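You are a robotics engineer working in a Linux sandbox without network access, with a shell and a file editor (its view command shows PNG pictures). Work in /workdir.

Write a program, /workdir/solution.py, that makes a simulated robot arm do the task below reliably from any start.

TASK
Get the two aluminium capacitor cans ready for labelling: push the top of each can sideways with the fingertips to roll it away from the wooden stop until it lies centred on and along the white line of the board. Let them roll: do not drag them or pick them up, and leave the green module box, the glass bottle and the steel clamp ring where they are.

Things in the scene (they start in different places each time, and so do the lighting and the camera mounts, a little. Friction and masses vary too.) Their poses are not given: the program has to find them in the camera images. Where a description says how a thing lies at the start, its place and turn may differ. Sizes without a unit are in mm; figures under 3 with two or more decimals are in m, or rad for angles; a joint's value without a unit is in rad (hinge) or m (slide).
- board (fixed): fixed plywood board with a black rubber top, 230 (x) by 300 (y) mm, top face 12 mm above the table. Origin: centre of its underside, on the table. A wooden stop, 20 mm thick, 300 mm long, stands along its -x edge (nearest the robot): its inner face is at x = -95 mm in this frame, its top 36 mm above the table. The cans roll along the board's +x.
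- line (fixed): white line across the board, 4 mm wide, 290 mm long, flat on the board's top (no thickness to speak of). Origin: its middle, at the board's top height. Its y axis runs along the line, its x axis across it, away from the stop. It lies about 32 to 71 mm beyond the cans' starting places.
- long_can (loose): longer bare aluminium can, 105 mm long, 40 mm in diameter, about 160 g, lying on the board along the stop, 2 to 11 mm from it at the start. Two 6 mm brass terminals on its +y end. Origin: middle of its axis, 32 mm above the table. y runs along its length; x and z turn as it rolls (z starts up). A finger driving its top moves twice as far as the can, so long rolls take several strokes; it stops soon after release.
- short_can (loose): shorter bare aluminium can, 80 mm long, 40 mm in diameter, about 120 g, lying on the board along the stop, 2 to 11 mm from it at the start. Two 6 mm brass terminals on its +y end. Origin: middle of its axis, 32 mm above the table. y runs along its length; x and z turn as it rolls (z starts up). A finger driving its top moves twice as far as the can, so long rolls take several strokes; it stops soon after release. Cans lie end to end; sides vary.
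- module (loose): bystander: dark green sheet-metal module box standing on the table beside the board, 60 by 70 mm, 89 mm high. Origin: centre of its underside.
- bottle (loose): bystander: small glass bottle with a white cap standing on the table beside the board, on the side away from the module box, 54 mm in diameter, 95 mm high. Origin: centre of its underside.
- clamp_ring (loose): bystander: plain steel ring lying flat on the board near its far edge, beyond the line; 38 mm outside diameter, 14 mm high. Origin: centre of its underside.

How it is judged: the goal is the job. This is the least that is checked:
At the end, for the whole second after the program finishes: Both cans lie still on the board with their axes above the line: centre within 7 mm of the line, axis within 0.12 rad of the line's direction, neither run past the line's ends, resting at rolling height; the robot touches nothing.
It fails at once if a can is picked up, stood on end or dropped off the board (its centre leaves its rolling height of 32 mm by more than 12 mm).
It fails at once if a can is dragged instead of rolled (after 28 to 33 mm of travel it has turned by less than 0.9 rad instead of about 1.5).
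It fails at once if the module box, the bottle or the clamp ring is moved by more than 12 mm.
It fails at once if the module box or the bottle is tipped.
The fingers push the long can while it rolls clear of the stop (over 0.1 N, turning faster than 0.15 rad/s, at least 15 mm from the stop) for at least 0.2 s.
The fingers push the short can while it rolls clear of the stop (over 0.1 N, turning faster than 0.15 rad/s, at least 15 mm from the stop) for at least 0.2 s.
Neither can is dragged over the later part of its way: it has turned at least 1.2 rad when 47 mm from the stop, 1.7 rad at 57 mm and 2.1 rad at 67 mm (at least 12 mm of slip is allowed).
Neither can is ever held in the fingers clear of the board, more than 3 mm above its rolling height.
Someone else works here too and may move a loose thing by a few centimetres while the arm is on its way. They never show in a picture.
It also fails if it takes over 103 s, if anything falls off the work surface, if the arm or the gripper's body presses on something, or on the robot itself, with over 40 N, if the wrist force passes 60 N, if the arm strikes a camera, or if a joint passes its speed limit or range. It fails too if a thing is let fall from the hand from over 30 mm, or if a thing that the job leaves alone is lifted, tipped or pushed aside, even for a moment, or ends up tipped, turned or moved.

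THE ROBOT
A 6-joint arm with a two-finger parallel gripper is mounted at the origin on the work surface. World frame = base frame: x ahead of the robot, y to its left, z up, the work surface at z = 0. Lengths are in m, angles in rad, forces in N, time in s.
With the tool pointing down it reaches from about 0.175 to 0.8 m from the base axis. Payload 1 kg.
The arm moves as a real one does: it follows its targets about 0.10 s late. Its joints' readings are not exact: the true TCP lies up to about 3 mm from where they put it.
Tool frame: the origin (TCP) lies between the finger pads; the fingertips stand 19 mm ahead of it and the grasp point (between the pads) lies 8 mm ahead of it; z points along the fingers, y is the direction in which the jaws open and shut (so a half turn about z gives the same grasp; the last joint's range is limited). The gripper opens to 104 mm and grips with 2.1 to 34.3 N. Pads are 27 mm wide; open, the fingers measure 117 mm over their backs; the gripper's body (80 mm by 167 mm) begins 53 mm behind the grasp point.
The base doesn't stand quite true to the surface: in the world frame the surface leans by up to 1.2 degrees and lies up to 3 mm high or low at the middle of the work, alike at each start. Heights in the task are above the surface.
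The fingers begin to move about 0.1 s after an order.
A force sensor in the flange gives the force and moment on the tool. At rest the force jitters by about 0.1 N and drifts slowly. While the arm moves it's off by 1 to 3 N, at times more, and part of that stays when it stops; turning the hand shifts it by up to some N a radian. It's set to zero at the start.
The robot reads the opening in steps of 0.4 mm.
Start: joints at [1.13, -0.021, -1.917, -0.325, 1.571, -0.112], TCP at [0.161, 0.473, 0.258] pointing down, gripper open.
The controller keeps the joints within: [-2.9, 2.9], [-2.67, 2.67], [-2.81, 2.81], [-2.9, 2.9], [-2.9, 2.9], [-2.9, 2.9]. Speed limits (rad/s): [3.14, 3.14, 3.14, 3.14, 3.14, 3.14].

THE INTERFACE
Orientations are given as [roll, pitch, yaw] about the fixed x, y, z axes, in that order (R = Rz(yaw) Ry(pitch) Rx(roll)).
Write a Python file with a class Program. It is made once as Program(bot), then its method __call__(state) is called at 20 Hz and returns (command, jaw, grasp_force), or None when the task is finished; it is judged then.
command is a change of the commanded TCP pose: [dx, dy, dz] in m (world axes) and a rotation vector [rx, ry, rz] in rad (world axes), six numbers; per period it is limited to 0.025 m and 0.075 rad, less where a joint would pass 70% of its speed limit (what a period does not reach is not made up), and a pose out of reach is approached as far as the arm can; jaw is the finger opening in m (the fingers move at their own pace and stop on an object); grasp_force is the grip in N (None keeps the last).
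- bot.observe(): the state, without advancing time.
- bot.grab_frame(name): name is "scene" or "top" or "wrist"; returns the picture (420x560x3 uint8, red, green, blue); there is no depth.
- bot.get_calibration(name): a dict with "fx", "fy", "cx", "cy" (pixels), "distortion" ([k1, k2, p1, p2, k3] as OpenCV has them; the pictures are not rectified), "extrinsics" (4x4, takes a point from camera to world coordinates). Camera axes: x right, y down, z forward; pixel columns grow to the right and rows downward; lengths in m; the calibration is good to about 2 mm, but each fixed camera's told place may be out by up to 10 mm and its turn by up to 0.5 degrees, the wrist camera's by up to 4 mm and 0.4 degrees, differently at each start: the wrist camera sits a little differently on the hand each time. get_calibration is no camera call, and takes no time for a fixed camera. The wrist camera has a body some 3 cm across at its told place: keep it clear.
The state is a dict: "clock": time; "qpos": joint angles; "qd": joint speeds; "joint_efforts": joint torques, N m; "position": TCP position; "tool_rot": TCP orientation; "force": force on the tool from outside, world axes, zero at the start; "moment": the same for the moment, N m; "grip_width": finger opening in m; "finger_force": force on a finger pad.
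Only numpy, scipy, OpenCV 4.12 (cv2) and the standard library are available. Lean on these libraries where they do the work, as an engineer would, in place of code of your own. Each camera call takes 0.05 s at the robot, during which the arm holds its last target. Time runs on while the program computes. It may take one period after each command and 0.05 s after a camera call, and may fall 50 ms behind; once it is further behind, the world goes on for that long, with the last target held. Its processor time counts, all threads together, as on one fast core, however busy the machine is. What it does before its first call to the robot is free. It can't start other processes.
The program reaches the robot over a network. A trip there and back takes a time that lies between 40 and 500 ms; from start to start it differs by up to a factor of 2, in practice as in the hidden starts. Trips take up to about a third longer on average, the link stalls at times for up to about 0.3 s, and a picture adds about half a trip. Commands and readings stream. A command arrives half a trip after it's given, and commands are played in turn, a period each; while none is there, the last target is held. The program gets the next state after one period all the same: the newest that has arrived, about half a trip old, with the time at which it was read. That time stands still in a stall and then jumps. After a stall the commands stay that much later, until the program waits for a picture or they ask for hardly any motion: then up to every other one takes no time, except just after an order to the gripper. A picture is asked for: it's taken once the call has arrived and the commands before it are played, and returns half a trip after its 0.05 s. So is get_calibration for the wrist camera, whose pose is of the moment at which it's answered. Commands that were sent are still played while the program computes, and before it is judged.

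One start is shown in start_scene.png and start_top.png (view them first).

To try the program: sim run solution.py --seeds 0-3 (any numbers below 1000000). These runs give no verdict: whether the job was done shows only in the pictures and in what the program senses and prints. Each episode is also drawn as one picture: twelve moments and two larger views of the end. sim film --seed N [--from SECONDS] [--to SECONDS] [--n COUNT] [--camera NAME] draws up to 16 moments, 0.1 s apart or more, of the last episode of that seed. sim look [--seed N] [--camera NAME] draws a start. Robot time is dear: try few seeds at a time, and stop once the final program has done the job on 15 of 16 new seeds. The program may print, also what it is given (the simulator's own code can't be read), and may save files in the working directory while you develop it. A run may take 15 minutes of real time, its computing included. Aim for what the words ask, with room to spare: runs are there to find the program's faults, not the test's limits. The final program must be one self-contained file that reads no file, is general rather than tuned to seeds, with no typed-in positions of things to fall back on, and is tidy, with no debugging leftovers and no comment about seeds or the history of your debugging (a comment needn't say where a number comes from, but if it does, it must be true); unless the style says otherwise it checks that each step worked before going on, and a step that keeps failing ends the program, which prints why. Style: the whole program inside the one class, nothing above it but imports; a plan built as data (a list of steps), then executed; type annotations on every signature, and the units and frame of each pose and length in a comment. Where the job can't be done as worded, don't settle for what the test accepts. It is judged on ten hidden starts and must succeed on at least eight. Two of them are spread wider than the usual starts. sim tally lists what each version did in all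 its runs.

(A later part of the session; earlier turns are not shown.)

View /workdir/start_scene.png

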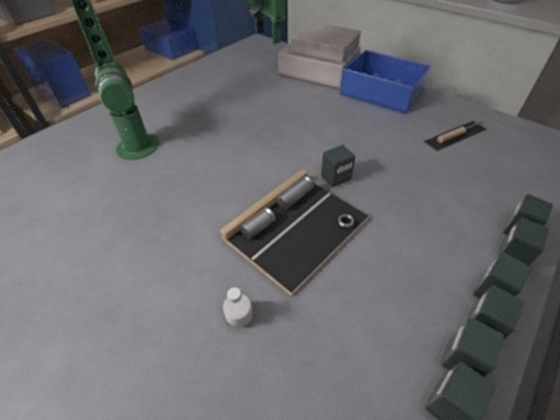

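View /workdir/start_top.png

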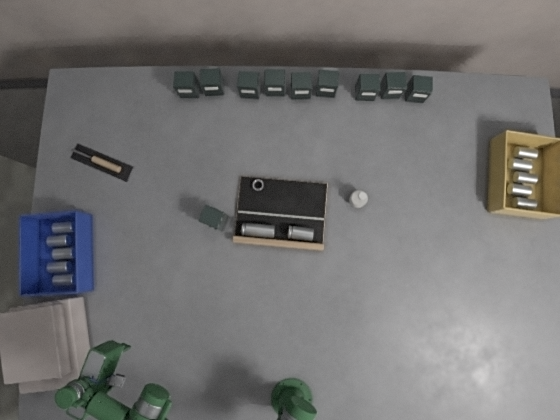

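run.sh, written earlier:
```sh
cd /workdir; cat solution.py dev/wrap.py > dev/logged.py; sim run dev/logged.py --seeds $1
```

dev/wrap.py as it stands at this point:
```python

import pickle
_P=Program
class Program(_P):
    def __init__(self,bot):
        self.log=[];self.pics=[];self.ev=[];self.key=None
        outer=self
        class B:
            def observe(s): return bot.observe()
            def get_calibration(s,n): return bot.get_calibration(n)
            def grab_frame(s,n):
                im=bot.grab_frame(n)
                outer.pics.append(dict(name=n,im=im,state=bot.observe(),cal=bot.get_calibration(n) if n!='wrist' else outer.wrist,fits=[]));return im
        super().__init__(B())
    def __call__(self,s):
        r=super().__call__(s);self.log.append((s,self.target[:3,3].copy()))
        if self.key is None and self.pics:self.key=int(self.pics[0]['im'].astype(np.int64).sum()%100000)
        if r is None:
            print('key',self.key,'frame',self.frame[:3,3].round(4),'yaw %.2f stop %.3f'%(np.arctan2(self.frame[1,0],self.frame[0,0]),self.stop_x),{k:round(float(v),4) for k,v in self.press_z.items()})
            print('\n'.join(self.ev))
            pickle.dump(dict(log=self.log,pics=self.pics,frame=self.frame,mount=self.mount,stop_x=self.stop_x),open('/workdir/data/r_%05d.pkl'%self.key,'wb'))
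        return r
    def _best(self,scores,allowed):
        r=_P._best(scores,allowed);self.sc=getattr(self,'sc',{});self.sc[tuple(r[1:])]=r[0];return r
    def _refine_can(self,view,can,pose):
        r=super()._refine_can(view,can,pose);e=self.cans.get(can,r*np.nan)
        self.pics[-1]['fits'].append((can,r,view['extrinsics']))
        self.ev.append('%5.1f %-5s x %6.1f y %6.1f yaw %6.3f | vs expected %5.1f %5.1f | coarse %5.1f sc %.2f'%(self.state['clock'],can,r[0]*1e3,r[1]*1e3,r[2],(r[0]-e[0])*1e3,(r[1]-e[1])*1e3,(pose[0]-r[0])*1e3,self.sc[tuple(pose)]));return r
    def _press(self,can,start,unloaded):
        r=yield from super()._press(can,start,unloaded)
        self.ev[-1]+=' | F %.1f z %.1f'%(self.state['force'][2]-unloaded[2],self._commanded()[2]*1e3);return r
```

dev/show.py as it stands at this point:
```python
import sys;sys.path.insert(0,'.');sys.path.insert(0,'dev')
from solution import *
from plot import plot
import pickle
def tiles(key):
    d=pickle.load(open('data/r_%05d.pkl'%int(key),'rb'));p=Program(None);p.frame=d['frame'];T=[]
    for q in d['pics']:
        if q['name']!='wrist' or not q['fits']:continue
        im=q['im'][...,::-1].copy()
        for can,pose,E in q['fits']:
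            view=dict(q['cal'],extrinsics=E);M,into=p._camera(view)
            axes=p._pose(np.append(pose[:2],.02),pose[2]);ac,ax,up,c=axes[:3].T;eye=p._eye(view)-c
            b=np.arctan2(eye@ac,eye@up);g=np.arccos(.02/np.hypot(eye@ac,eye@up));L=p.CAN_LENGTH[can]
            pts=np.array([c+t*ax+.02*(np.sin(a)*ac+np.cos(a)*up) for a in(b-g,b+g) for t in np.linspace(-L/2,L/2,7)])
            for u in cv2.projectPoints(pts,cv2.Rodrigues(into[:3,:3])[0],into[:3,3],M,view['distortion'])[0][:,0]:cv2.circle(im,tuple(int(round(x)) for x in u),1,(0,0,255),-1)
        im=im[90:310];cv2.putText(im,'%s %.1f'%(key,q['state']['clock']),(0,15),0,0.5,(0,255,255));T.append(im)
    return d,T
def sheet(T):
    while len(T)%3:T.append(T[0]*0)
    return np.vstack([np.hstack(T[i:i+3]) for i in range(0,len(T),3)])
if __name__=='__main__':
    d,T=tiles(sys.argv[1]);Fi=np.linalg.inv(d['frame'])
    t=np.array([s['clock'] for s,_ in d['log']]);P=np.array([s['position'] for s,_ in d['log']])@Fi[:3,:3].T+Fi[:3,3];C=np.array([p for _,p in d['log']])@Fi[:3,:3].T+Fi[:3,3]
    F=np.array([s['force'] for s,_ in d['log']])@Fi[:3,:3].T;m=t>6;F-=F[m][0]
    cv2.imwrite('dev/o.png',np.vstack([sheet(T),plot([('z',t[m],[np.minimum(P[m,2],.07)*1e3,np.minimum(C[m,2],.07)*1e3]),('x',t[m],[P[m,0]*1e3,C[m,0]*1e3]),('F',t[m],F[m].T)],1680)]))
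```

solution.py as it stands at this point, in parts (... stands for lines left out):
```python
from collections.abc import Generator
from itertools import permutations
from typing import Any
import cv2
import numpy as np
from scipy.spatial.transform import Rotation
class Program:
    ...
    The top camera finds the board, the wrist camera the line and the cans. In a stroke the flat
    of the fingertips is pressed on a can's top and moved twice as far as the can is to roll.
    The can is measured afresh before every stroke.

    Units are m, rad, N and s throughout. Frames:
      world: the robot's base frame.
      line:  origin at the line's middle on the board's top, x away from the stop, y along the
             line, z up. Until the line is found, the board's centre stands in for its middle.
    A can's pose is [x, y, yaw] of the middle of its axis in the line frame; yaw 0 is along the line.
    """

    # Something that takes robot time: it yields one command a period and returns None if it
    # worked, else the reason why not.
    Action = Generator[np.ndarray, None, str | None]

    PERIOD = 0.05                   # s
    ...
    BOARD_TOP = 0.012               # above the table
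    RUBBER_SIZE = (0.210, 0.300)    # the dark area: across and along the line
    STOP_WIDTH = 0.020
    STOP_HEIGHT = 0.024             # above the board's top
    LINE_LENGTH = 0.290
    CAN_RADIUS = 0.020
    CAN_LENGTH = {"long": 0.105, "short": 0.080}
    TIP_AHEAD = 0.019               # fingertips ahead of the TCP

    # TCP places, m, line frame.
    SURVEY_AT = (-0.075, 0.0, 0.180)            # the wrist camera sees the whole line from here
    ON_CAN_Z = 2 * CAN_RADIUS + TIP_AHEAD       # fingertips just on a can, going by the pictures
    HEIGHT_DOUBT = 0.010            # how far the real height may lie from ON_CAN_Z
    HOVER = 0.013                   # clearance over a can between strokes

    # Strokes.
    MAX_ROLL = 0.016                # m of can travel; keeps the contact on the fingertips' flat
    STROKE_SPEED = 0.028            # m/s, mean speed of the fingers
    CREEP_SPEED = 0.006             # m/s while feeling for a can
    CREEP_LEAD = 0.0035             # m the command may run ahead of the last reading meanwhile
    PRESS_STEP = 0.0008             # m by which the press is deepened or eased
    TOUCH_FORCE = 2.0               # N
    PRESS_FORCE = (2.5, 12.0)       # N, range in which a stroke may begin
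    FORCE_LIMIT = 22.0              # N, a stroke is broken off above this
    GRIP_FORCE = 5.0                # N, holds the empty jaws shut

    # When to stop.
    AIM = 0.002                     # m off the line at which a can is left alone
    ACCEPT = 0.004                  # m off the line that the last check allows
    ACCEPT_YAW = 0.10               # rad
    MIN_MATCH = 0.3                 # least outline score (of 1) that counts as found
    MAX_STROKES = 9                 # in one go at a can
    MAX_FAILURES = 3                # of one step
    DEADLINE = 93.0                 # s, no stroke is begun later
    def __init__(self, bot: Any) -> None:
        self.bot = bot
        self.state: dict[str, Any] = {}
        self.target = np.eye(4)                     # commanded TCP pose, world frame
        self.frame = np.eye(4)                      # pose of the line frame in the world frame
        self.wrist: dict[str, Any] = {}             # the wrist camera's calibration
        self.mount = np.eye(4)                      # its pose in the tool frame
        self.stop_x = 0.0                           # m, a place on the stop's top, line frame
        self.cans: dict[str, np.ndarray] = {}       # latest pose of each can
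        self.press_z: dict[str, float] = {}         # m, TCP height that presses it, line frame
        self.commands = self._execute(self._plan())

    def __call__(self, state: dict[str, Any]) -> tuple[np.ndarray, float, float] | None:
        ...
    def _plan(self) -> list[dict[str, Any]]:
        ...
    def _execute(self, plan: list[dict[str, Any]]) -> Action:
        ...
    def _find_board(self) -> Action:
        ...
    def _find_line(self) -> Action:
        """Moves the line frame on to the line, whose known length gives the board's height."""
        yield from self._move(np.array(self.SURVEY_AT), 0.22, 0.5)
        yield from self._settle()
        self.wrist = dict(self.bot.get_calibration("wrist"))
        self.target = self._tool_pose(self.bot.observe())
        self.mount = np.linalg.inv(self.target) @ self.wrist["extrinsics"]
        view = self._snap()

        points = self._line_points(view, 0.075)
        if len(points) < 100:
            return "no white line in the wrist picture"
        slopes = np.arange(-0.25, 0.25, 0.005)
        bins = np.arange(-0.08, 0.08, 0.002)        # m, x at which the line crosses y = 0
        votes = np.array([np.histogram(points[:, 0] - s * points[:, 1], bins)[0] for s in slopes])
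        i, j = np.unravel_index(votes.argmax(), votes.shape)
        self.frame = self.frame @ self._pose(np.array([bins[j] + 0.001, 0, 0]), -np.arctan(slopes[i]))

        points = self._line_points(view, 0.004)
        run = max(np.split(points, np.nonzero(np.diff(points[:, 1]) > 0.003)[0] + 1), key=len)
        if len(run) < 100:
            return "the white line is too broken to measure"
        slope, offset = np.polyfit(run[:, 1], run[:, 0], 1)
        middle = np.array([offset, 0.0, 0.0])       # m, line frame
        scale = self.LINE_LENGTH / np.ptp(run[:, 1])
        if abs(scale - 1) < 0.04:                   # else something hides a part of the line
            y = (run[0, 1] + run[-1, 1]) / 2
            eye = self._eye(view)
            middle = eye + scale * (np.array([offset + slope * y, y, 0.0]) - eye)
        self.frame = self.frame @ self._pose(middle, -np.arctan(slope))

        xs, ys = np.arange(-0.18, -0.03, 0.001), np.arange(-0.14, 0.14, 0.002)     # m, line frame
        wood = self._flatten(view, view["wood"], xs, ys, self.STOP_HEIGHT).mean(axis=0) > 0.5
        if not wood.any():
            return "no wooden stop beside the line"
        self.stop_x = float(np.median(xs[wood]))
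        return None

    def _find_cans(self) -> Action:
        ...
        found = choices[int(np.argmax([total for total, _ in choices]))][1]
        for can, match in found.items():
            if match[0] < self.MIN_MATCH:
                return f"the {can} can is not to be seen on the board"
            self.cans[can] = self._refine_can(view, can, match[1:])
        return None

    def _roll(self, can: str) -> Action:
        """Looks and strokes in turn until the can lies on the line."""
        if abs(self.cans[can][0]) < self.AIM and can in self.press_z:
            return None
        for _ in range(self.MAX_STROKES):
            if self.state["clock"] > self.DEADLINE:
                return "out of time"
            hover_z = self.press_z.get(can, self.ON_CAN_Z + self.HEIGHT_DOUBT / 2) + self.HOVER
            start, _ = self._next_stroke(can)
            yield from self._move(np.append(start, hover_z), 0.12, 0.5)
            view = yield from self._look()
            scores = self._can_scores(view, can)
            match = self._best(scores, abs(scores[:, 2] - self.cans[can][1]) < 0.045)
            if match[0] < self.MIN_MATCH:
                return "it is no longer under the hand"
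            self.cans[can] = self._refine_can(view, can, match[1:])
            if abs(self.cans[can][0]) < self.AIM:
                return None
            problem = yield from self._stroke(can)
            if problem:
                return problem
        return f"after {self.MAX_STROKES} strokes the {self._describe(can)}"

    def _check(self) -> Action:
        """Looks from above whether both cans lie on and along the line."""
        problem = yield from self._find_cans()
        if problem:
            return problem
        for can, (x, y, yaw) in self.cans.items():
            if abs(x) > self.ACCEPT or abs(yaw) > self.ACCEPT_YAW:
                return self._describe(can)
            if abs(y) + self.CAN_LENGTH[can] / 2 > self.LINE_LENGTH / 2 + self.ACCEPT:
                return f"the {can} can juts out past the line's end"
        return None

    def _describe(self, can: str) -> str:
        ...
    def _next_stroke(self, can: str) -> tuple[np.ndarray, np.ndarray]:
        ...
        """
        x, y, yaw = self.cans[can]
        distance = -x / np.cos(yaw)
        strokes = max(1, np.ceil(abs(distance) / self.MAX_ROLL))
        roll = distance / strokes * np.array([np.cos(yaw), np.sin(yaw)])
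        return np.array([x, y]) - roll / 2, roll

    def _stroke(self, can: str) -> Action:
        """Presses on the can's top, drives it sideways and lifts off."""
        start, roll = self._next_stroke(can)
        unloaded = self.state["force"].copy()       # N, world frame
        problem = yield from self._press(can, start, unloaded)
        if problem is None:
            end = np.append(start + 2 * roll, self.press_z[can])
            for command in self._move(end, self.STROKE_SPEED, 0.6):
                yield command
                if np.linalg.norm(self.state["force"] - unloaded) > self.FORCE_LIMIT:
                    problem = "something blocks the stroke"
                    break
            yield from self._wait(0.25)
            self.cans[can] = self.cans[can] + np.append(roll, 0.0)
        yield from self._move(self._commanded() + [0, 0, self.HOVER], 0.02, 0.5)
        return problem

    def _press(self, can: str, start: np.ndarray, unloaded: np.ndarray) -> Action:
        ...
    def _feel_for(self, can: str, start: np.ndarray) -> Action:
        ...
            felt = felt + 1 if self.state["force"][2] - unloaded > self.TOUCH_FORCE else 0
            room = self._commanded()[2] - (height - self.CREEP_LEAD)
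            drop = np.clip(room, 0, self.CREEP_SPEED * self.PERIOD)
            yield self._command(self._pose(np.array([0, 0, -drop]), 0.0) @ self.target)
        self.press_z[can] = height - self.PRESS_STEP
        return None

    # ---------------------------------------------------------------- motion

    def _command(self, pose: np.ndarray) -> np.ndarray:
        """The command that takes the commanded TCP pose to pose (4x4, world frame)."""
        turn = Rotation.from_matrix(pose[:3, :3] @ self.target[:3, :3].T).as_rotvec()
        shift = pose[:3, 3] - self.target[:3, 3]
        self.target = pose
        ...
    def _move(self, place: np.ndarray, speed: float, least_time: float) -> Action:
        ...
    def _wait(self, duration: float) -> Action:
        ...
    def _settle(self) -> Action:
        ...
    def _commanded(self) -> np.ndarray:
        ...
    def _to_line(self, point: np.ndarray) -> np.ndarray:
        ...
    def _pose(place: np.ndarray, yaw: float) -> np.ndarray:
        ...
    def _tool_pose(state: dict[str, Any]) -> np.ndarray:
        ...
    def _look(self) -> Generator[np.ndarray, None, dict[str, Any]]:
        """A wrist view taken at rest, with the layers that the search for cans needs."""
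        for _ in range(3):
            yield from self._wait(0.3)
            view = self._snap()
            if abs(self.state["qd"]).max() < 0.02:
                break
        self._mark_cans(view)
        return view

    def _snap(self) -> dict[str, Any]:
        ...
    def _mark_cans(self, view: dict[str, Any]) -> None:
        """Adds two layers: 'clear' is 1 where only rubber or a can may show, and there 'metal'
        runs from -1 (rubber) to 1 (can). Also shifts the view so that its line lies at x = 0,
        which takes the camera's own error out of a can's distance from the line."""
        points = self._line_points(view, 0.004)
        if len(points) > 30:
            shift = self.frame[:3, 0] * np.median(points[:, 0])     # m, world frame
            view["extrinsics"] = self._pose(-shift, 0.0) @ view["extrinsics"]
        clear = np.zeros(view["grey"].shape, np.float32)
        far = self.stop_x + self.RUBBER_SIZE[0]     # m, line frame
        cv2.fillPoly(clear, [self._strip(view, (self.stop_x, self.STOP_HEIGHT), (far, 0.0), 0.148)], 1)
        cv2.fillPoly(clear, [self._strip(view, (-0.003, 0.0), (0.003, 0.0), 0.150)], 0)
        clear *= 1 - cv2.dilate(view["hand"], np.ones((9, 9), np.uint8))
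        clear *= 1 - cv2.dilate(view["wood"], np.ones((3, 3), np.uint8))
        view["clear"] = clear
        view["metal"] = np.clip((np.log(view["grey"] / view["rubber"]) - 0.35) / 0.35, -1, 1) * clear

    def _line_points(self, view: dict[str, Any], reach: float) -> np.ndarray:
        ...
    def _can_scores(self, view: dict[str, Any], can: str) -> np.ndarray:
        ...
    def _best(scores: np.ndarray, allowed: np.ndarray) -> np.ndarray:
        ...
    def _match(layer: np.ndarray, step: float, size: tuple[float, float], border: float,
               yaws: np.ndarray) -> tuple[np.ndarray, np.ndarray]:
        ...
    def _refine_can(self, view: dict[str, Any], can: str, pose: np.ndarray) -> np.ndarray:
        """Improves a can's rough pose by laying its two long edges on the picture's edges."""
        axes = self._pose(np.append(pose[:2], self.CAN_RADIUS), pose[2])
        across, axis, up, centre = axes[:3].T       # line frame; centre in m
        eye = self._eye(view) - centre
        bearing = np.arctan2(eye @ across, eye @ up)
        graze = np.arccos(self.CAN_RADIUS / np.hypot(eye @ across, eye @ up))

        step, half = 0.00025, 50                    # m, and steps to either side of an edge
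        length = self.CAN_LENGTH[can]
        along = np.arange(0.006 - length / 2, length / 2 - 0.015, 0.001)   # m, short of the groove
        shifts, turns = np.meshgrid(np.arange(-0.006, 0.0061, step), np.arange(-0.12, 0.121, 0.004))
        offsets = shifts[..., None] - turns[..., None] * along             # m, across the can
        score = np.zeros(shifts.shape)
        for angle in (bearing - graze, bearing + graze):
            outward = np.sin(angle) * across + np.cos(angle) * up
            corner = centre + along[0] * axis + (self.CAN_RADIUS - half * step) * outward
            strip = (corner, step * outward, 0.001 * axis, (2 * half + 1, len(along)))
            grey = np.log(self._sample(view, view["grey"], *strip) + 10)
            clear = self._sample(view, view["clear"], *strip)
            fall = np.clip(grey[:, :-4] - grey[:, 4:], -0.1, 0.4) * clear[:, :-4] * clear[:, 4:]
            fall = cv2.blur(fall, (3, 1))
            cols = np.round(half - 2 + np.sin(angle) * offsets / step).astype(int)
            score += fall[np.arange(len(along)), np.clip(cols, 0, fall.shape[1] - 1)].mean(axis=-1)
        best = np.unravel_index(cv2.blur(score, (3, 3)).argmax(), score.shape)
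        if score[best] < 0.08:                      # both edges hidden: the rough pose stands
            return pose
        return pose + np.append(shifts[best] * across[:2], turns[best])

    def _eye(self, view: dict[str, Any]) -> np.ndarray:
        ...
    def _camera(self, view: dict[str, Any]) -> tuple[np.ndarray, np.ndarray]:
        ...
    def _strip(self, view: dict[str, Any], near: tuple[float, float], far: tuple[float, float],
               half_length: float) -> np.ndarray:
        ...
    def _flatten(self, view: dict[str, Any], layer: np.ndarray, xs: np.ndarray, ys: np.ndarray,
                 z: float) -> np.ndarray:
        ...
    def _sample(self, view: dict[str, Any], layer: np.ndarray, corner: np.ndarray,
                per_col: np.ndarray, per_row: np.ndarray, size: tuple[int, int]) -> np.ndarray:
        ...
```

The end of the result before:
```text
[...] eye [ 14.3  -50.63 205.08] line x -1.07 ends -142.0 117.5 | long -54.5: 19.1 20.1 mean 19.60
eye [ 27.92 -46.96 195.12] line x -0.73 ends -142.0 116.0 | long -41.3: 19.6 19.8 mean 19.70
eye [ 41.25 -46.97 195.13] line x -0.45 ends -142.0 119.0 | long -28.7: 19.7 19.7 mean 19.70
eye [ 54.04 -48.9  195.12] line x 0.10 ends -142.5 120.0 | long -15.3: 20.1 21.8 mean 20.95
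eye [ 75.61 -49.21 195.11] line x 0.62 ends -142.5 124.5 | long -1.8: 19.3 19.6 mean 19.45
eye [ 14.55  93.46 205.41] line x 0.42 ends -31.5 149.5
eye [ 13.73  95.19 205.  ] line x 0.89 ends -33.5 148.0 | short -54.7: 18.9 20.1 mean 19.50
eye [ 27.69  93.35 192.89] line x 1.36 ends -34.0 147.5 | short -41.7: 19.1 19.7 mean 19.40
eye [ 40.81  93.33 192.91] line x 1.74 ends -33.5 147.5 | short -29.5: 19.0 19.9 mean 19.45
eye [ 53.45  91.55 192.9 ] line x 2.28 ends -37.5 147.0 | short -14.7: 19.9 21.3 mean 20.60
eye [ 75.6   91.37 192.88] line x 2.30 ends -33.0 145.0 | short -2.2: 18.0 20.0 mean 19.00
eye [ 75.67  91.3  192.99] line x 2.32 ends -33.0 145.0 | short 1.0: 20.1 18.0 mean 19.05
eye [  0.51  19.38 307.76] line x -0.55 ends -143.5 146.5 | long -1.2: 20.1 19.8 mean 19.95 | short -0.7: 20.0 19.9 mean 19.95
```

```bash
cd /workdir; python3 - <<'E'
s=open('solution.py').read()
def rep(a,b):
    global s
    assert s.count(a)==1,a
    s=s.replace(a,b)
def between(a,b,new):
    global s
    i=s.index(a);j=s.index(b,i);s=s[:i]+new+s[j:]
rep("""Until the line is found, the board's centre stands in for its middle.
""","""Until the line is found, the board's centre stands in for its middle.
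             Every wrist picture corrects the frame's x, and every touch of a can its z.
""")
between("    ON_CAN_Z =","    # Strokes.",'''    ON_CAN_Z = 2 * CAN_RADIUS + TIP_AHEAD       # fingertips just touch a can's top
    PRESS_Z = ON_CAN_Z - 0.002                  # they press on it, the arm giving a little
    HOVER_Z = ON_CAN_Z + 0.012                  # they are clear of it
    FEEL_Z = (ON_CAN_Z - 0.014, ON_CAN_Z + 0.007)   # range in which its top is felt for

''')
rep("        self.press_z: dict[str, float] = {}         # m, TCP height that presses it, line frame\n","")
rep('''"""Moves the line frame on to the line, whose known length gives the board's height."""''','''"""Takes the hand over the board, puts the line frame on the line and finds the stop."""''')
between("        middle = np.array([offset","        xs, ys = np.arange(-0.18",'''        whole = abs(np.ptp(run[:, 1]) - self.LINE_LENGTH) < 0.015
        middle = (run[0, 1] + run[-1, 1]) / 2 if whole else 0.0     # m, y in the line frame
        self.frame = self.frame @ self._pose(np.array([offset + slope * middle, middle, 0.0]),
                                             -np.arctan(slope))

''')
between("    def _roll(","    def _check(",'''    def _roll(self, can: str) -> Action:
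        """Strokes and looks in turn until the can lies on the line."""
        if abs(self.cans[can][0]) < self.AIM:
            return None
        problem = yield from self._look_at(can)
        strokes = 0
        while problem is None and abs(self.cans[can][0]) >= self.AIM:
            if strokes == self.MAX_STROKES:
                return f"after {strokes} strokes the {self._describe(can)}"
            if self.state["clock"] > self.DEADLINE:
                return "out of time"
            problem = yield from self._stroke(can, feel=strokes == 0)
            strokes += 1
        return problem

''')
between("    def _stroke(","    # ---------------------------------------------------------------- motion",'''    def _look_at(self, can: str) -> Action:
        """Measures the can from just above the place where its next stroke would start."""
        start, _ = self._next_stroke(can)
        yield from self._move(np.append(start, self.HOVER_Z), 0.12, 0.5)
        view = yield from self._look()
        scores = self._can_scores(view, can)
        match = self._best(scores, abs(scores[:, 2] - self.cans[can][1]) < 0.045)
        if match[0] < self.MIN_MATCH:
            return "it is no longer under the hand"
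        self.cans[can] = self._refine_can(view, can, match[1:])
        return None

    def _stroke(self, can: str, feel: bool) -> Action:
        """Presses on the can's top (feeling for it first, if asked), drives it sideways, lifts
        off and looks whether it went along."""
        before = self.cans[can]
        start, roll = self._next_stroke(can)
        unloaded = self.state["force"].copy()       # N, world frame
        problem = (yield from self._feel(start)) if feel else None
        problem = problem or (yield from self._press(start, unloaded))
        problem = problem or (yield from self._drive(start + 2 * roll, unloaded))
        yield from self._move(np.append(self._commanded()[:2], self.HOVER_Z), 0.025, 0.55)
        if problem:
            return problem
        self.cans[can] = before + np.append(roll, 0.0)
        problem = yield from self._look_at(can)
        gained = (self.cans[can][0] - before[0]) * np.sign(roll[0])     # m, towards the line
        if problem is None and gained < abs(roll[0]) / 2 - self.AIM:
            return f"a stroke took it {gained * 1000:.0f} mm instead of {abs(roll[0]) * 1000:.0f}"
        return problem

    def _feel(self, start: np.ndarray) -> Action:
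        """Creeps down on to the can at start ([x, y] in m, line frame) and sets the line frame's
        height by the touch. The command waits for the readings, so a stalled link does no harm."""
        yield from self._move(np.append(start, self.FEEL_Z[1]), 0.03, 0.4)
        yield from self._settle()
        unloaded = self.state["force"][2]           # N, upward
        began, felt = self.state["clock"], 0
        while felt < 2:
            height = self._to_line(self.state["position"])[2]       # m, line frame
            if height < self.FEEL_Z[0] or self.state["clock"] > began + 8:
                return "the fingertips did not meet it"
            felt = felt + 1 if self.state["force"][2] - unloaded > self.TOUCH_FORCE else 0
            room = self._commanded()[2] - (height - self.CREEP_LEAD)
            drop = np.clip(room, 0, self.CREEP_SPEED * self.PERIOD)
            yield self._command(self._pose(np.array([0, 0, -drop]), 0.0) @ self.target)
        self.frame[2, 3] += height + self.TOUCH_GIVE - self.ON_CAN_Z
        return None

    def _press(self, start: np.ndarray, unloaded: np.ndarray) -> Action:
        """Sets the fingertips on the can at start ([x, y] in m, line frame) with a light force.
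        unloaded is the force reading without contact (N, world frame)."""
        yield from self._move(np.append(start, self._commanded()[2]), 0.05, 0.0)
        for _ in range(4):
            yield from self._move(np.append(start, self.PRESS_Z), 0.02, 0.2)
            yield from self._settle()
            force = self.state["force"][2] - unloaded[2]
            if self.PRESS_FORCE[0] < force < self.PRESS_FORCE[1]:
                return None
            self.frame[2, 3] += self.PRESS_STEP if force > self.PRESS_FORCE[0] else -self.PRESS_STEP
        return f"the fingertips press on it with {force:.1f} N"

    def _drive(self, end: np.ndarray, unloaded: np.ndarray) -> Action:
        """Moves the pressing fingertips level to end ([x, y] in m, line frame) and lets the can
        come to rest. unloaded is the force reading without contact (N, world frame)."""
        for command in self._move(np.append(end, self.PRESS_Z), self.STROKE_SPEED, 0.6):
            yield command
            if np.linalg.norm(self.state["force"] - unloaded) > self.FORCE_LIMIT:
                return "something blocks the stroke"
        yield from self._wait(0.25)
        return None

''')
rep("    TOUCH_FORCE = 2.0               # N\n","    TOUCH_FORCE = 2.0               # N\n    TOUCH_GIVE = 0.0008             # m by which the reading has passed the can's top by then\n")
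between("        runs from -1 (rubber)","        clear = np.zeros",'''        runs from -1 (rubber) to 1 (can)."""
''')
rep('''        self._mark_cans(view)
        return view
''','''        points = self._line_points(view, 0.008)
        if len(points) > 30:
            self.frame = self.frame @ self._pose(np.array([np.median(points[:, 0]), 0, 0]), 0.0)
        self._mark_cans(view)
        return view
''')
rep('''"""A wrist view taken at rest, with the layers that the search for cans needs."""''','''"""A wrist view taken at rest, ready for the search for cans. The line frame is shifted on
        to the line as this picture shows it, so a can's distance from it is free of camera error."""''')
rep("step, half = 0.00025, 50 ","step, half = 0.00025, 64 ")
rep("np.arange(-0.006, 0.0061, step)","np.arange(-0.009, 0.0091, step)")
open('solution.py','w').write(s)

w=open('dev/wrap.py').read()
w=w.replace(",{k:round(float(v),4) for k,v in self.press_z.items()}","").replace("def _press(self,can,start,unloaded)","def _press(self,start,unloaded)").replace("_press(can,start","_press(start").replace("self._commanded()[2]*1e3","self.frame[2,3]*1e3")
w=w.replace("append((can,r,view['extrinsics']))","append((can,r,view['extrinsics']));self.pics[-1]['frame']=self.frame.copy()")
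open('dev/wrap.py','w').write(w)
w=open('dev/show.py').read()
w=w.replace("        im=q['im']","        p.frame=q.get('frame',d['frame']);im=q['im']").replace("im[90:310]","im[60:300]")
open('dev/show.py','w').write(w)
E
sh dev/run.sh 3-6
```

```text
seed 3: ran (46.0 s, 0.39 s of it while the program computed)
  peaks (forces smoothed over 0.04 s; joint_speed as a share of its limit): {'wrist_N': 8.54, 'joint_speed': 0.27}
  printed:
    Done: long can lies +0.5 mm from the line, turned by +0.000 rad; short can lies -0.8 mm from the line, turned by +0.032 rad
    key 23789 frame [0.543  0.0404 0.0079] yaw 0.08 stop -0.069
      5.8 long  x  -37.2 y  -72.0 yaw  0.004 | vs expected   nan   nan | coarse  -1.8 sc 0.64
      5.8 short x  -36.0 y   72.1 yaw  0.024 | vs expected   nan   nan | coarse  -1.0 sc 0.68
      7.8 long  x  -38.0 y  -68.0 yaw  0.000 | vs expected  -0.8   4.0 | coarse  -1.0 sc 0.53 | F 6.1 z 10.2
     14.9 long  x  -26.0 y  -74.0 yaw -0.004 | vs expected  -0.7  -6.0 | coarse  -1.0 sc 0.54 | F 4.8 z 10.2
     19.6 long  x  -14.5 y  -76.0 yaw -0.004 | vs expected  -1.5  -1.9 | coarse  -0.5 sc 0.63 | F 4.1 z 10.2
     24.1 long  x   -0.7 y  -66.0 yaw -0.008 | vs expected  -0.7  10.1 | coarse  -2.3 sc 0.55
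     26.4 short x  -36.2 y   68.0 yaw  0.028 | vs expected  -0.2  -4.1 | coarse  -0.8 sc 0.58 | F 6.5 z 7.9
     33.5 short x  -25.2 y   68.0 yaw  0.024 | vs expected  -1.1  -0.3 | coarse  -1.8 sc 0.54 | F 4.3 z 7.9
     38.0 short x  -13.5 y   70.0 yaw  0.024 | vs expected  -0.9   1.7 | coarse  -1.5 sc 0.62 | F 4.8 z 7.9
     42.4 short x   -1.0 y   70.0 yaw  0.020 | vs expected  -1.0  -0.3 | coarse  -4.0 sc 0.51
     44.5 long  x    0.5 y  -74.0 yaw  0.000 | vs expected   1.3  -8.0 | coarse   0.5 sc 0.66
     44.5 short x   -0.8 y   74.0 yaw  0.032 | vs expected   0.2   4.0 | coarse  -0.2 sc 0.72
seed 4: ran (57.33 s, 0.53 s of it while the program computed)
  peaks (forces smoothed over 0.04 s; joint_speed as a share of its limit): {'wrist_N': 7.44, 'joint_speed': 0.23}
  printed:
    Done: long can lies -1.2 mm from the line, turned by -0.004 rad; short can lies +0.3 mm from the line, turned by -0.004 rad
    key 70701 frame [0.6887 0.0289 0.0094] yaw -0.27 stop -0.086
      5.5 long  x  -50.7 y   72.0 yaw -0.012 | vs expected   nan   nan | coarse  -3.8 sc 0.64
      5.5 short x  -54.0 y  -70.0 yaw -0.004 | vs expected   nan   nan | coarse  -2.5 sc 0.60
      7.4 long  x  -51.3 y   69.9 yaw  0.028 | vs expected  -0.5  -2.1 | coarse  -1.2 sc 0.57 | F 6.9 z 7.9
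     14.6 long  x  -40.2 y   72.0 yaw -0.008 | vs expected  -1.8   1.7 | coarse  -0.3 sc 0.63 | F 4.0 z 7.9
     18.9 long  x  -28.2 y   72.0 yaw -0.008 | vs expected  -1.4   0.1 | coarse  -0.3 sc 0.65 | F 2.9 z 7.9
     23.2 long  x  -15.0 y   72.0 yaw -0.012 | vs expected  -0.9   0.1 | coarse  -1.5 sc 0.57 | F 3.2 z 7.9
     27.5 long  x    0.0 y   72.0 yaw -0.008 | vs expected   0.0   0.2 | coarse  -2.5 sc 0.50
     29.6 short x  -55.7 y  -68.0 yaw -0.008 | vs expected  -1.8   2.0 | coarse  -0.8 sc 0.56 | F 7.4 z 10.2
     35.6 short x  -41.2 y  -68.0 yaw -0.008 | vs expected   0.6   0.1 | coarse  -1.3 sc 0.65 | F 5.9 z 9.4
     40.7 short x  -30.0 y  -68.0 yaw -0.012 | vs expected  -2.5   0.1 | coarse  -0.5 sc 0.67 | F 5.1 z 9.4
     45.0 short x  -15.7 y  -68.0 yaw -0.016 | vs expected  -0.7   0.2 | coarse  -0.8 sc 0.55 | F 4.9 z 9.4
     49.4 short x   -2.2 y  -70.0 yaw  0.004 | vs expected  -2.2  -1.7 | coarse  -0.3 sc 0.46 | F 4.4 z 9.4
     53.2 short x   -0.0 y  -68.1 yaw -0.024 | vs expected  -0.0   1.8 | coarse  -2.5 sc 0.46
     55.9 long  x   -1.2 y   72.0 yaw -0.004 | vs expected  -1.3   0.0 | coarse   0.7 sc 0.70
     55.9 short x    0.3 y  -70.0 yaw -0.004 | vs expected   0.3  -1.9 | coarse  -0.8 sc 0.56
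seed 5: ran (46.42 s, 0.47 s of it while the program computed)
  peaks (forces smoothed over 0.04 s; joint_speed as a share of its limit): {'wrist_N': 8.62, 'joint_speed': 0.25}
  printed:
    Done: long can lies -0.8 mm from the line, turned by -0.012 rad; short can lies -0.8 mm from the line, turned by +0.020 rad
    key 63838 frame [0.5573 0.0632 0.0073] yaw -0.14 stop -0.067
      6.4 long  x  -36.0 y  -68.2 yaw -0.008 | vs expected   nan   nan | coarse  -3.0 sc 0.55
      6.4 short x  -38.0 y   76.0 yaw  0.020 | vs expected   nan   nan | coarse  -1.0 sc 0.59
      8.4 long  x  -36.3 y  -68.2 yaw -0.020 | vs expected  -0.2   0.0 | coarse  -2.7 sc 0.44 | F 6.4 z 9.6
     15.7 long  x  -25.5 y  -72.0 yaw -0.020 | vs expected  -1.3  -3.6 | coarse  -1.5 sc 0.43 | F 5.6 z 9.6
     20.0 long  x  -13.7 y  -72.0 yaw -0.020 | vs expected  -1.0   0.3 | coarse  -1.3 sc 0.55 | F 4.5 z 9.6
     24.5 long  x   -1.2 y  -72.0 yaw -0.028 | vs expected  -1.2   0.3 | coarse  -3.8 sc 0.51
     26.7 short x  -38.0 y   74.0 yaw  0.016 | vs expected   0.0  -2.0 | coarse  -1.0 sc 0.48 | F 6.7 z 7.3
     33.8 short x  -26.3 y   72.6 yaw  0.016 | vs expected  -1.0  -1.6 | coarse  -4.7 sc 0.42 | F 4.3 z 7.3
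     38.2 short x  -14.8 y   74.0 yaw  0.012 | vs expected  -1.6   1.2 | coarse  -0.2 sc 0.49 | F 3.5 z 7.3
     42.8 short x   -0.2 y   74.0 yaw -0.028 | vs expected  -0.2  -0.2 | coarse  -6.8 sc 0.44
     44.9 long  x   -0.8 y  -72.0 yaw -0.012 | vs expected   0.5  -0.0 | coarse  -0.2 sc 0.62
     44.9 short x   -0.8 y   78.0 yaw  0.020 | vs expected  -0.5   4.0 | coarse  -0.2 sc 0.62
seed 6: ran (70.04 s, 0.56 s of it while the program computed)
  peaks (forces smoothed over 0.04 s; joint_speed as a share of its limit): {'wrist_N': 8.77, 'joint_speed': 0.27}
  printed:
    Done: long can lies +0.5 mm from the line, turned by +0.016 rad; short can lies -1.0 mm from the line, turned by +0.016 rad
    key 30674 frame [0.5465 0.0564 0.0075] yaw -0.07 stop -0.099
      5.1 long  x  -70.0 y  -70.2 yaw  0.016 | vs expected   nan   nan | coarse  -3.5 sc 0.53
      5.1 short x  -66.5 y   70.0 yaw  0.008 | vs expected   nan   nan | coarse  -3.0 sc 0.62
      7.1 long  x  -70.7 y  -62.0 yaw  0.012 | vs expected  -0.7   8.2 | coarse  -2.8 sc 0.51 | F 6.4 z 9.8
     14.1 long  x  -58.0 y  -62.0 yaw  0.012 | vs expected  -1.4  -0.2 | coarse  -1.5 sc 0.59 | F 4.6 z 9.8
     18.7 long  x  -44.0 y  -62.0 yaw  0.016 | vs expected  -0.5  -0.2 | coarse  -1.5 sc 0.65 | F 4.4 z 9.8
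     23.1 long  x  -30.3 y  -63.9 yaw  0.016 | vs expected  -0.9  -2.2 | coarse  -1.2 sc 0.52 | F 4.3 z 9.8
     27.5 long  x  -16.2 y  -62.0 yaw  0.016 | vs expected  -1.1   1.7 | coarse  -1.3 sc 0.45 | F 6.4 z 9.0
     32.1 long  x   -9.2 y  -62.0 yaw  0.016 | vs expected  -1.1  -0.1 | coarse  -2.3 sc 0.54 | F 6.0 z 9.0
     36.1 long  x   -0.2 y  -62.0 yaw  0.016 | vs expected  -0.2  -0.1 | coarse  -3.3 sc 0.50
     38.9 short x  -67.8 y   70.2 yaw  0.016 | vs expected  -1.3   0.2 | coarse  -3.7 sc 0.52 | F 6.6 z 7.5
     45.8 short x  -55.0 y   70.0 yaw  0.008 | vs expected  -0.8  -0.4 | coarse  -2.5 sc 0.58 | F 4.0 z 7.5
     50.1 short x  -42.0 y   70.0 yaw  0.012 | vs expected  -0.7  -0.1 | coarse  -1.5 sc 0.62 | F 3.9 z 7.5
     54.4 short x  -28.8 y   70.2 yaw  0.012 | vs expected  -0.8  -0.0 | coarse  -2.7 sc 0.57 | F 3.8 z 7.5
     58.7 short x  -16.0 y   70.0 yaw  0.008 | vs expected  -1.6  -0.3 | coarse  -1.5 sc 0.47 | F 2.7 z 7.5
     62.5 short x   -8.2 y   70.0 yaw  0.004 | vs expected  -0.2  -0.1 | coarse  -1.3 sc 0.52 | F 4.0 z 7.5
     66.5 short x   -1.0 y   70.0 yaw  0.008 | vs expected  -1.0  -0.0 | coarse  -2.5 sc 0.48
     68.5 long  x    0.5 y  -72.0 yaw  0.016 | vs expected   0.8 -10.0 | coarse  -0.0 sc 0.65
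     68.5 short x   -1.0 y   72.0 yaw  0.016 | vs expected   0.0   2.0 | coarse  -0.5 sc 0.68
seed 3 drawn, picture: /workdir/pics/film_16_3.png
seed 4 drawn, picture: /workdir/pics/film_16_4.png
seed 5 drawn, picture: /workdir/pics/film_16_5.png
seed 6 drawn, picture: /workdir/pics/film_16_6.png
4 run
```

```bash
cd /workdir; python3 dev/show.py 63838; python3 - <<'E'
import cv2,numpy as np,pickle
rows=[]
for s,k in ((3,23789),(4,70701),(5,63838),(6,30674)):
    f=cv2.imread(f'/workdir/pics/film_16_{s}.png');d=pickle.load(open(f'/workdir/data/r_{k}.pkl','rb'))
    a=d['pics'][0]['im'][...,::-1];b=cv2.resize(f[675:,600:],(560,420),interpolation=cv2.INTER_AREA)
    rows.append(np.hstack([cv2.resize(x[130:300,170:400],None,fx=2,fy=2) for x in (a,b)]+[cv2.resize(f[675:,:600],(453,340))]))
cv2.imwrite('/workdir/dev/o2.png',np.vstack(rows))
E
```

View /workdir/dev/o.png

View /workdir/dev/o2.png

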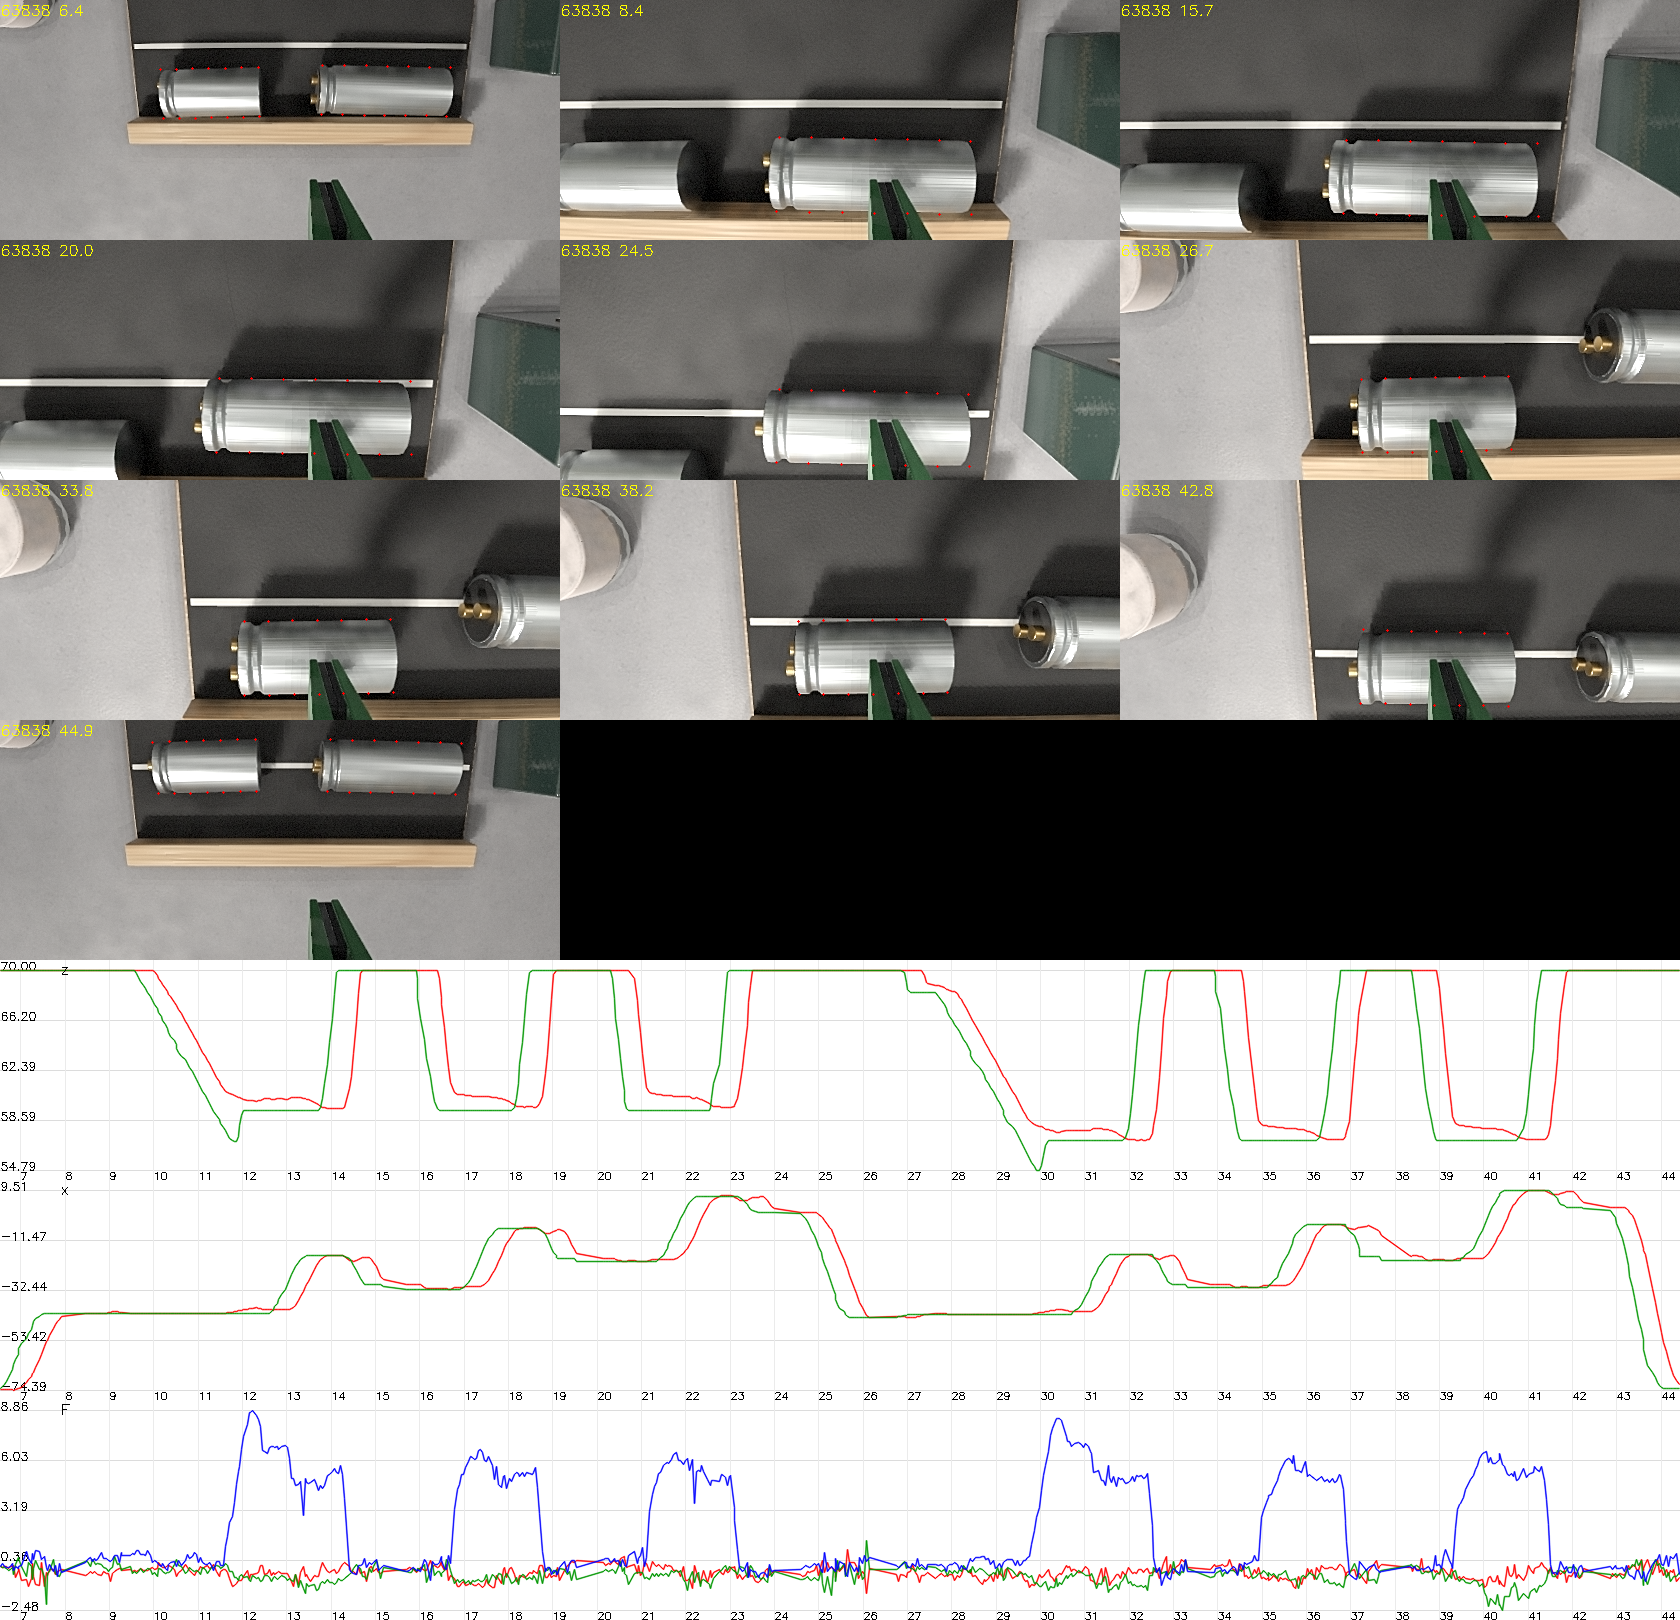

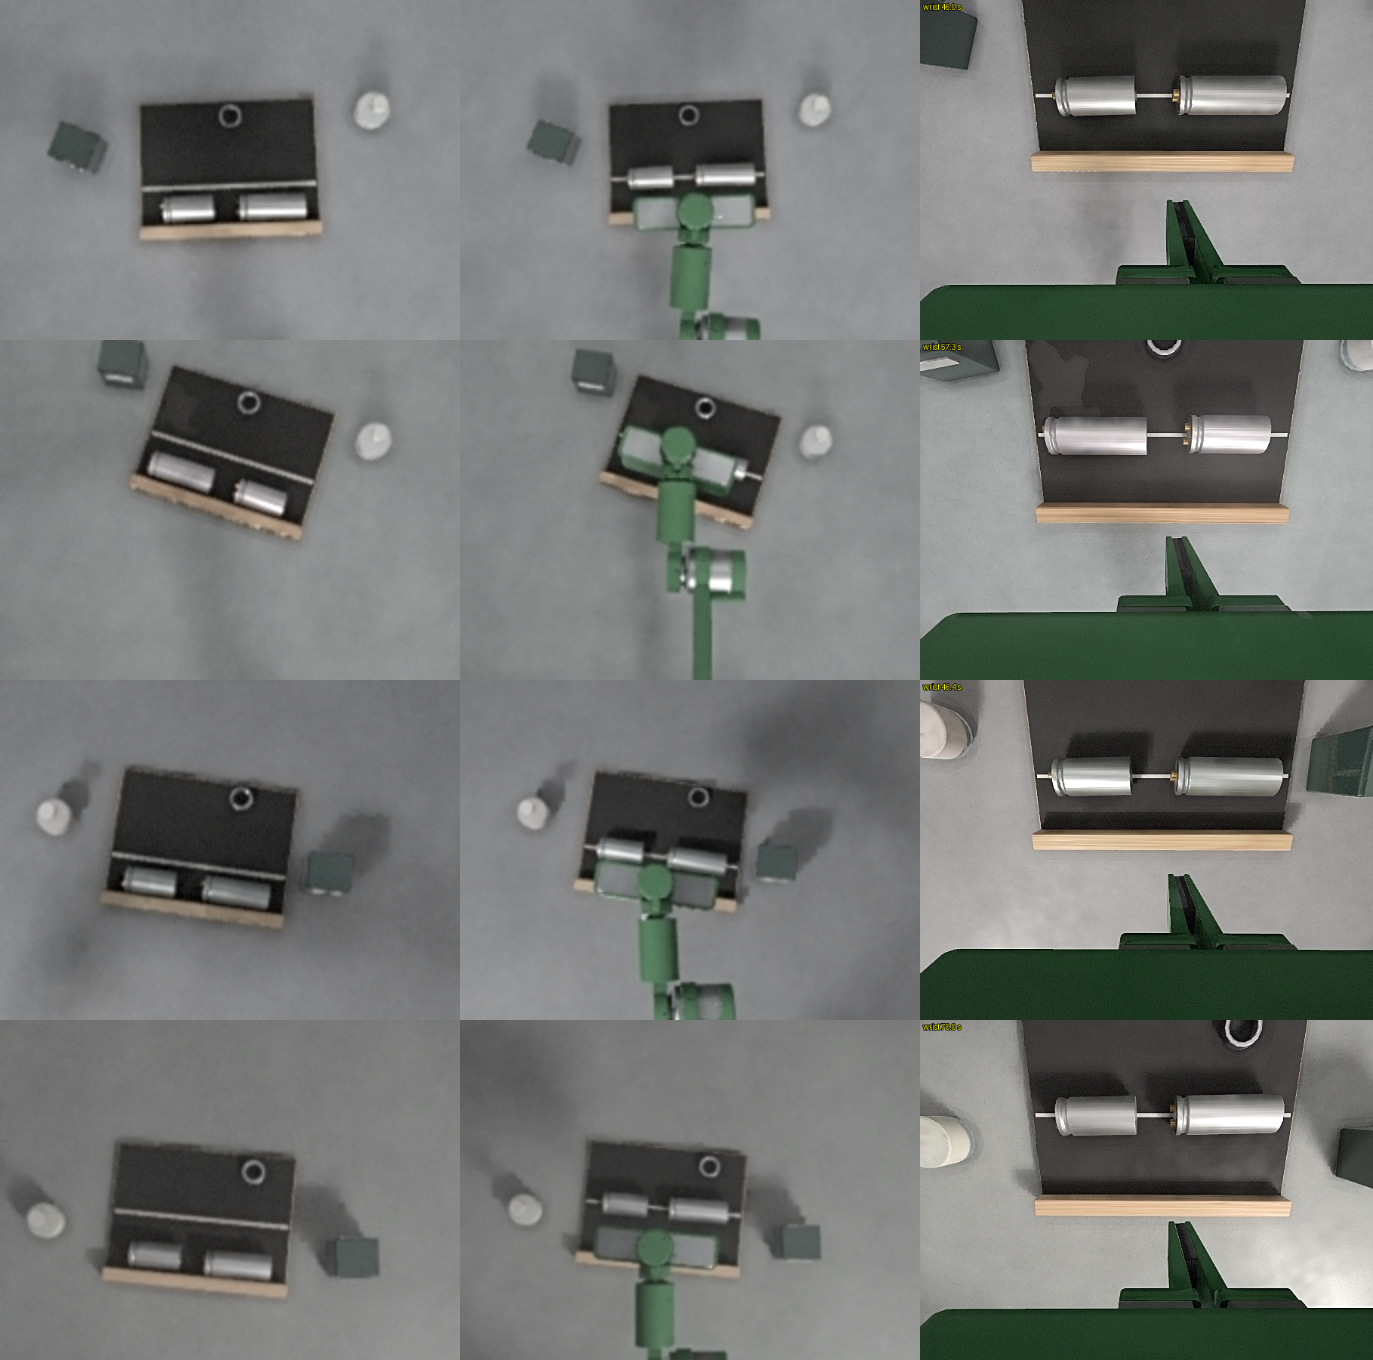

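```bash
cd /workdir; cat solution.py > dev/steer.py; cat >> dev/steer.py <<'E'

_P=Program
class Program(_P):
    jaw=0.0
    def __call__(self,s):
        r=super().__call__(s)
        return r and (r[0],self.jaw,r[2])
    def _plan(self):
        return super()._plan()[:3]+[{"name":"x","do":self._exp,"args":(),"redo":"x"}]
    def _drive(self,end,unloaded):
        a=self._commanded();b=np.append(end,self.PRESS_Z);F=[];m=self.state['moment'].copy()
        for u in np.linspace(0,1,31)[1:]:
            k=(1-np.cos(np.pi*u))/2
            yield self._command(self.frame@self._pose(a+k*(b-a),k*self.twist)@np.diag([1.,-1,-1,1]))
            F.append(np.r_[self.state['force']-unloaded,self.state['moment']-m])
        yield from self._wait(0.4)
        print('  ',np.round(np.array(F)[[10,20,29]],2).tolist())
        yield from self._lift()
    def _lift(self):
        for _ in range(8): yield self._command(self._pose(np.array([0,0,0.001]),0.0)@self.target)
    def _exp(self):
        for can,L in (('long',[(0,0.15),(0.04,0.15),(0.075,-0.15),(0.075,-0.15),(0.075,0.15)]),('short',[(0.05,0.15),(0.05,-0.15),(0.05,-0.15)])):
            last=None
            for self.jaw,self.twist in L:
                yield from self._look_at(can);b=self.cans[can].copy()
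                r=yield from self._stroke(can,self.jaw!=last);last=self.jaw
                print(can,self.jaw,self.twist,b.round(4),self.cans[can].round(4),r)
E
sim run dev/steer.py --seeds 6
```

```text
seed 6: ran (71.26 s, 0.27 s of it while the program computed)
  peaks (forces smoothed over 0.04 s; joint_speed as a share of its limit): {'wrist_N': 9.05, 'joint_speed': 0.27}
  printed:
       [[-0.46, -0.4, 5.54, -0.01, 0.05, 0.01], [-0.07, -0.62, 5.08, -0.06, 0.07, -0.01], [-0.21, -0.27, 5.59, -0.07, 0.07, -0.02]]
    long 0 0.15 [-0.0707 -0.062   0.012 ] [-0.058 -0.062  0.016] None
       [[-0.14, -0.47, 7.56, 0.0, -0.01, -0.01], [-1.27, -0.36, 6.12, 0.03, 0.08, -0.11], [-0.32, 0.07, 4.91, 0.05, 0.08, -0.06]]
    long 0.04 0.15 [-0.058 -0.062  0.012] [-0.046 -0.064  0.016] None
       [[-0.09, -0.65, 5.58, -0.01, 0.06, 0.02], [-0.81, -0.38, 5.38, -0.05, 0.09, 0.09], [-0.9, -1.26, 4.78, -0.18, 0.13, 0.1]]
    long 0.075 -0.15 [-0.046 -0.062  0.016] [-0.0315 -0.0642 -0.116 ] None
       [[-0.61, 0.2, 5.67, 0.0, -0.0, 0.12], [-0.49, -0.66, 5.9, 0.01, 0.02, 0.13], [-0.96, -1.57, 5.7, -0.09, 0.08, 0.12]]
    long 0.075 -0.15 [-0.0315 -0.0642 -0.116 ] [-0.0165 -0.0662 -0.256 ] None
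       [[0.74, -0.08, 7.32, -0.06, 0.01, 0.0], [-0.15, -0.87, 6.38, -0.23, 0.1, -0.06], [-0.06, -1.25, 7.0, 0.05, 0.03, -0.1]]
    long 0.075 0.15 [-0.0165 -0.0662 -0.256 ] [-0.0093 -0.0685 -0.232 ] None
       [[0.4, -0.09, 5.9, 0.0, 0.05, -0.04], [-0.22, -0.22, 6.16, 0.03, 0.08, -0.09], [0.85, 0.57, 4.72, 0.11, 0.07, -0.08]]
    short 0.05 0.15 [-0.0677  0.07    0.012 ] [-0.0555  0.0722  0.152 ] None
       [[-0.7, -0.19, 6.61, 0.03, 0.0, -0.01], [-0.34, -0.51, 6.96, -0.13, 0.0, 0.09], [-0.69, -1.52, 6.39, -0.25, 0.02, 0.08]]
    short 0.05 -0.15 [-0.0555  0.0724  0.152 ] [-0.0428  0.0742  0.036 ] None
       [[-0.77, -1.37, 6.94, -0.05, -0.01, 0.01], [-0.31, -0.71, 6.41, -0.03, 0.0, 0.06], [0.24, -2.07, 6.17, -0.13, 0.03, 0.09]]
    short 0.05 -0.15 [-0.0428  0.0742  0.036 ] [-0.0295  0.0739 -0.096 ] None
    Done: long can lies -9.3 mm from the line, turned by -0.232 rad; short can lies -29.5 mm from the line, turned by -0.096 rad
seed 6 drawn, picture: /workdir/pics/film_17_6.png
1 run
```

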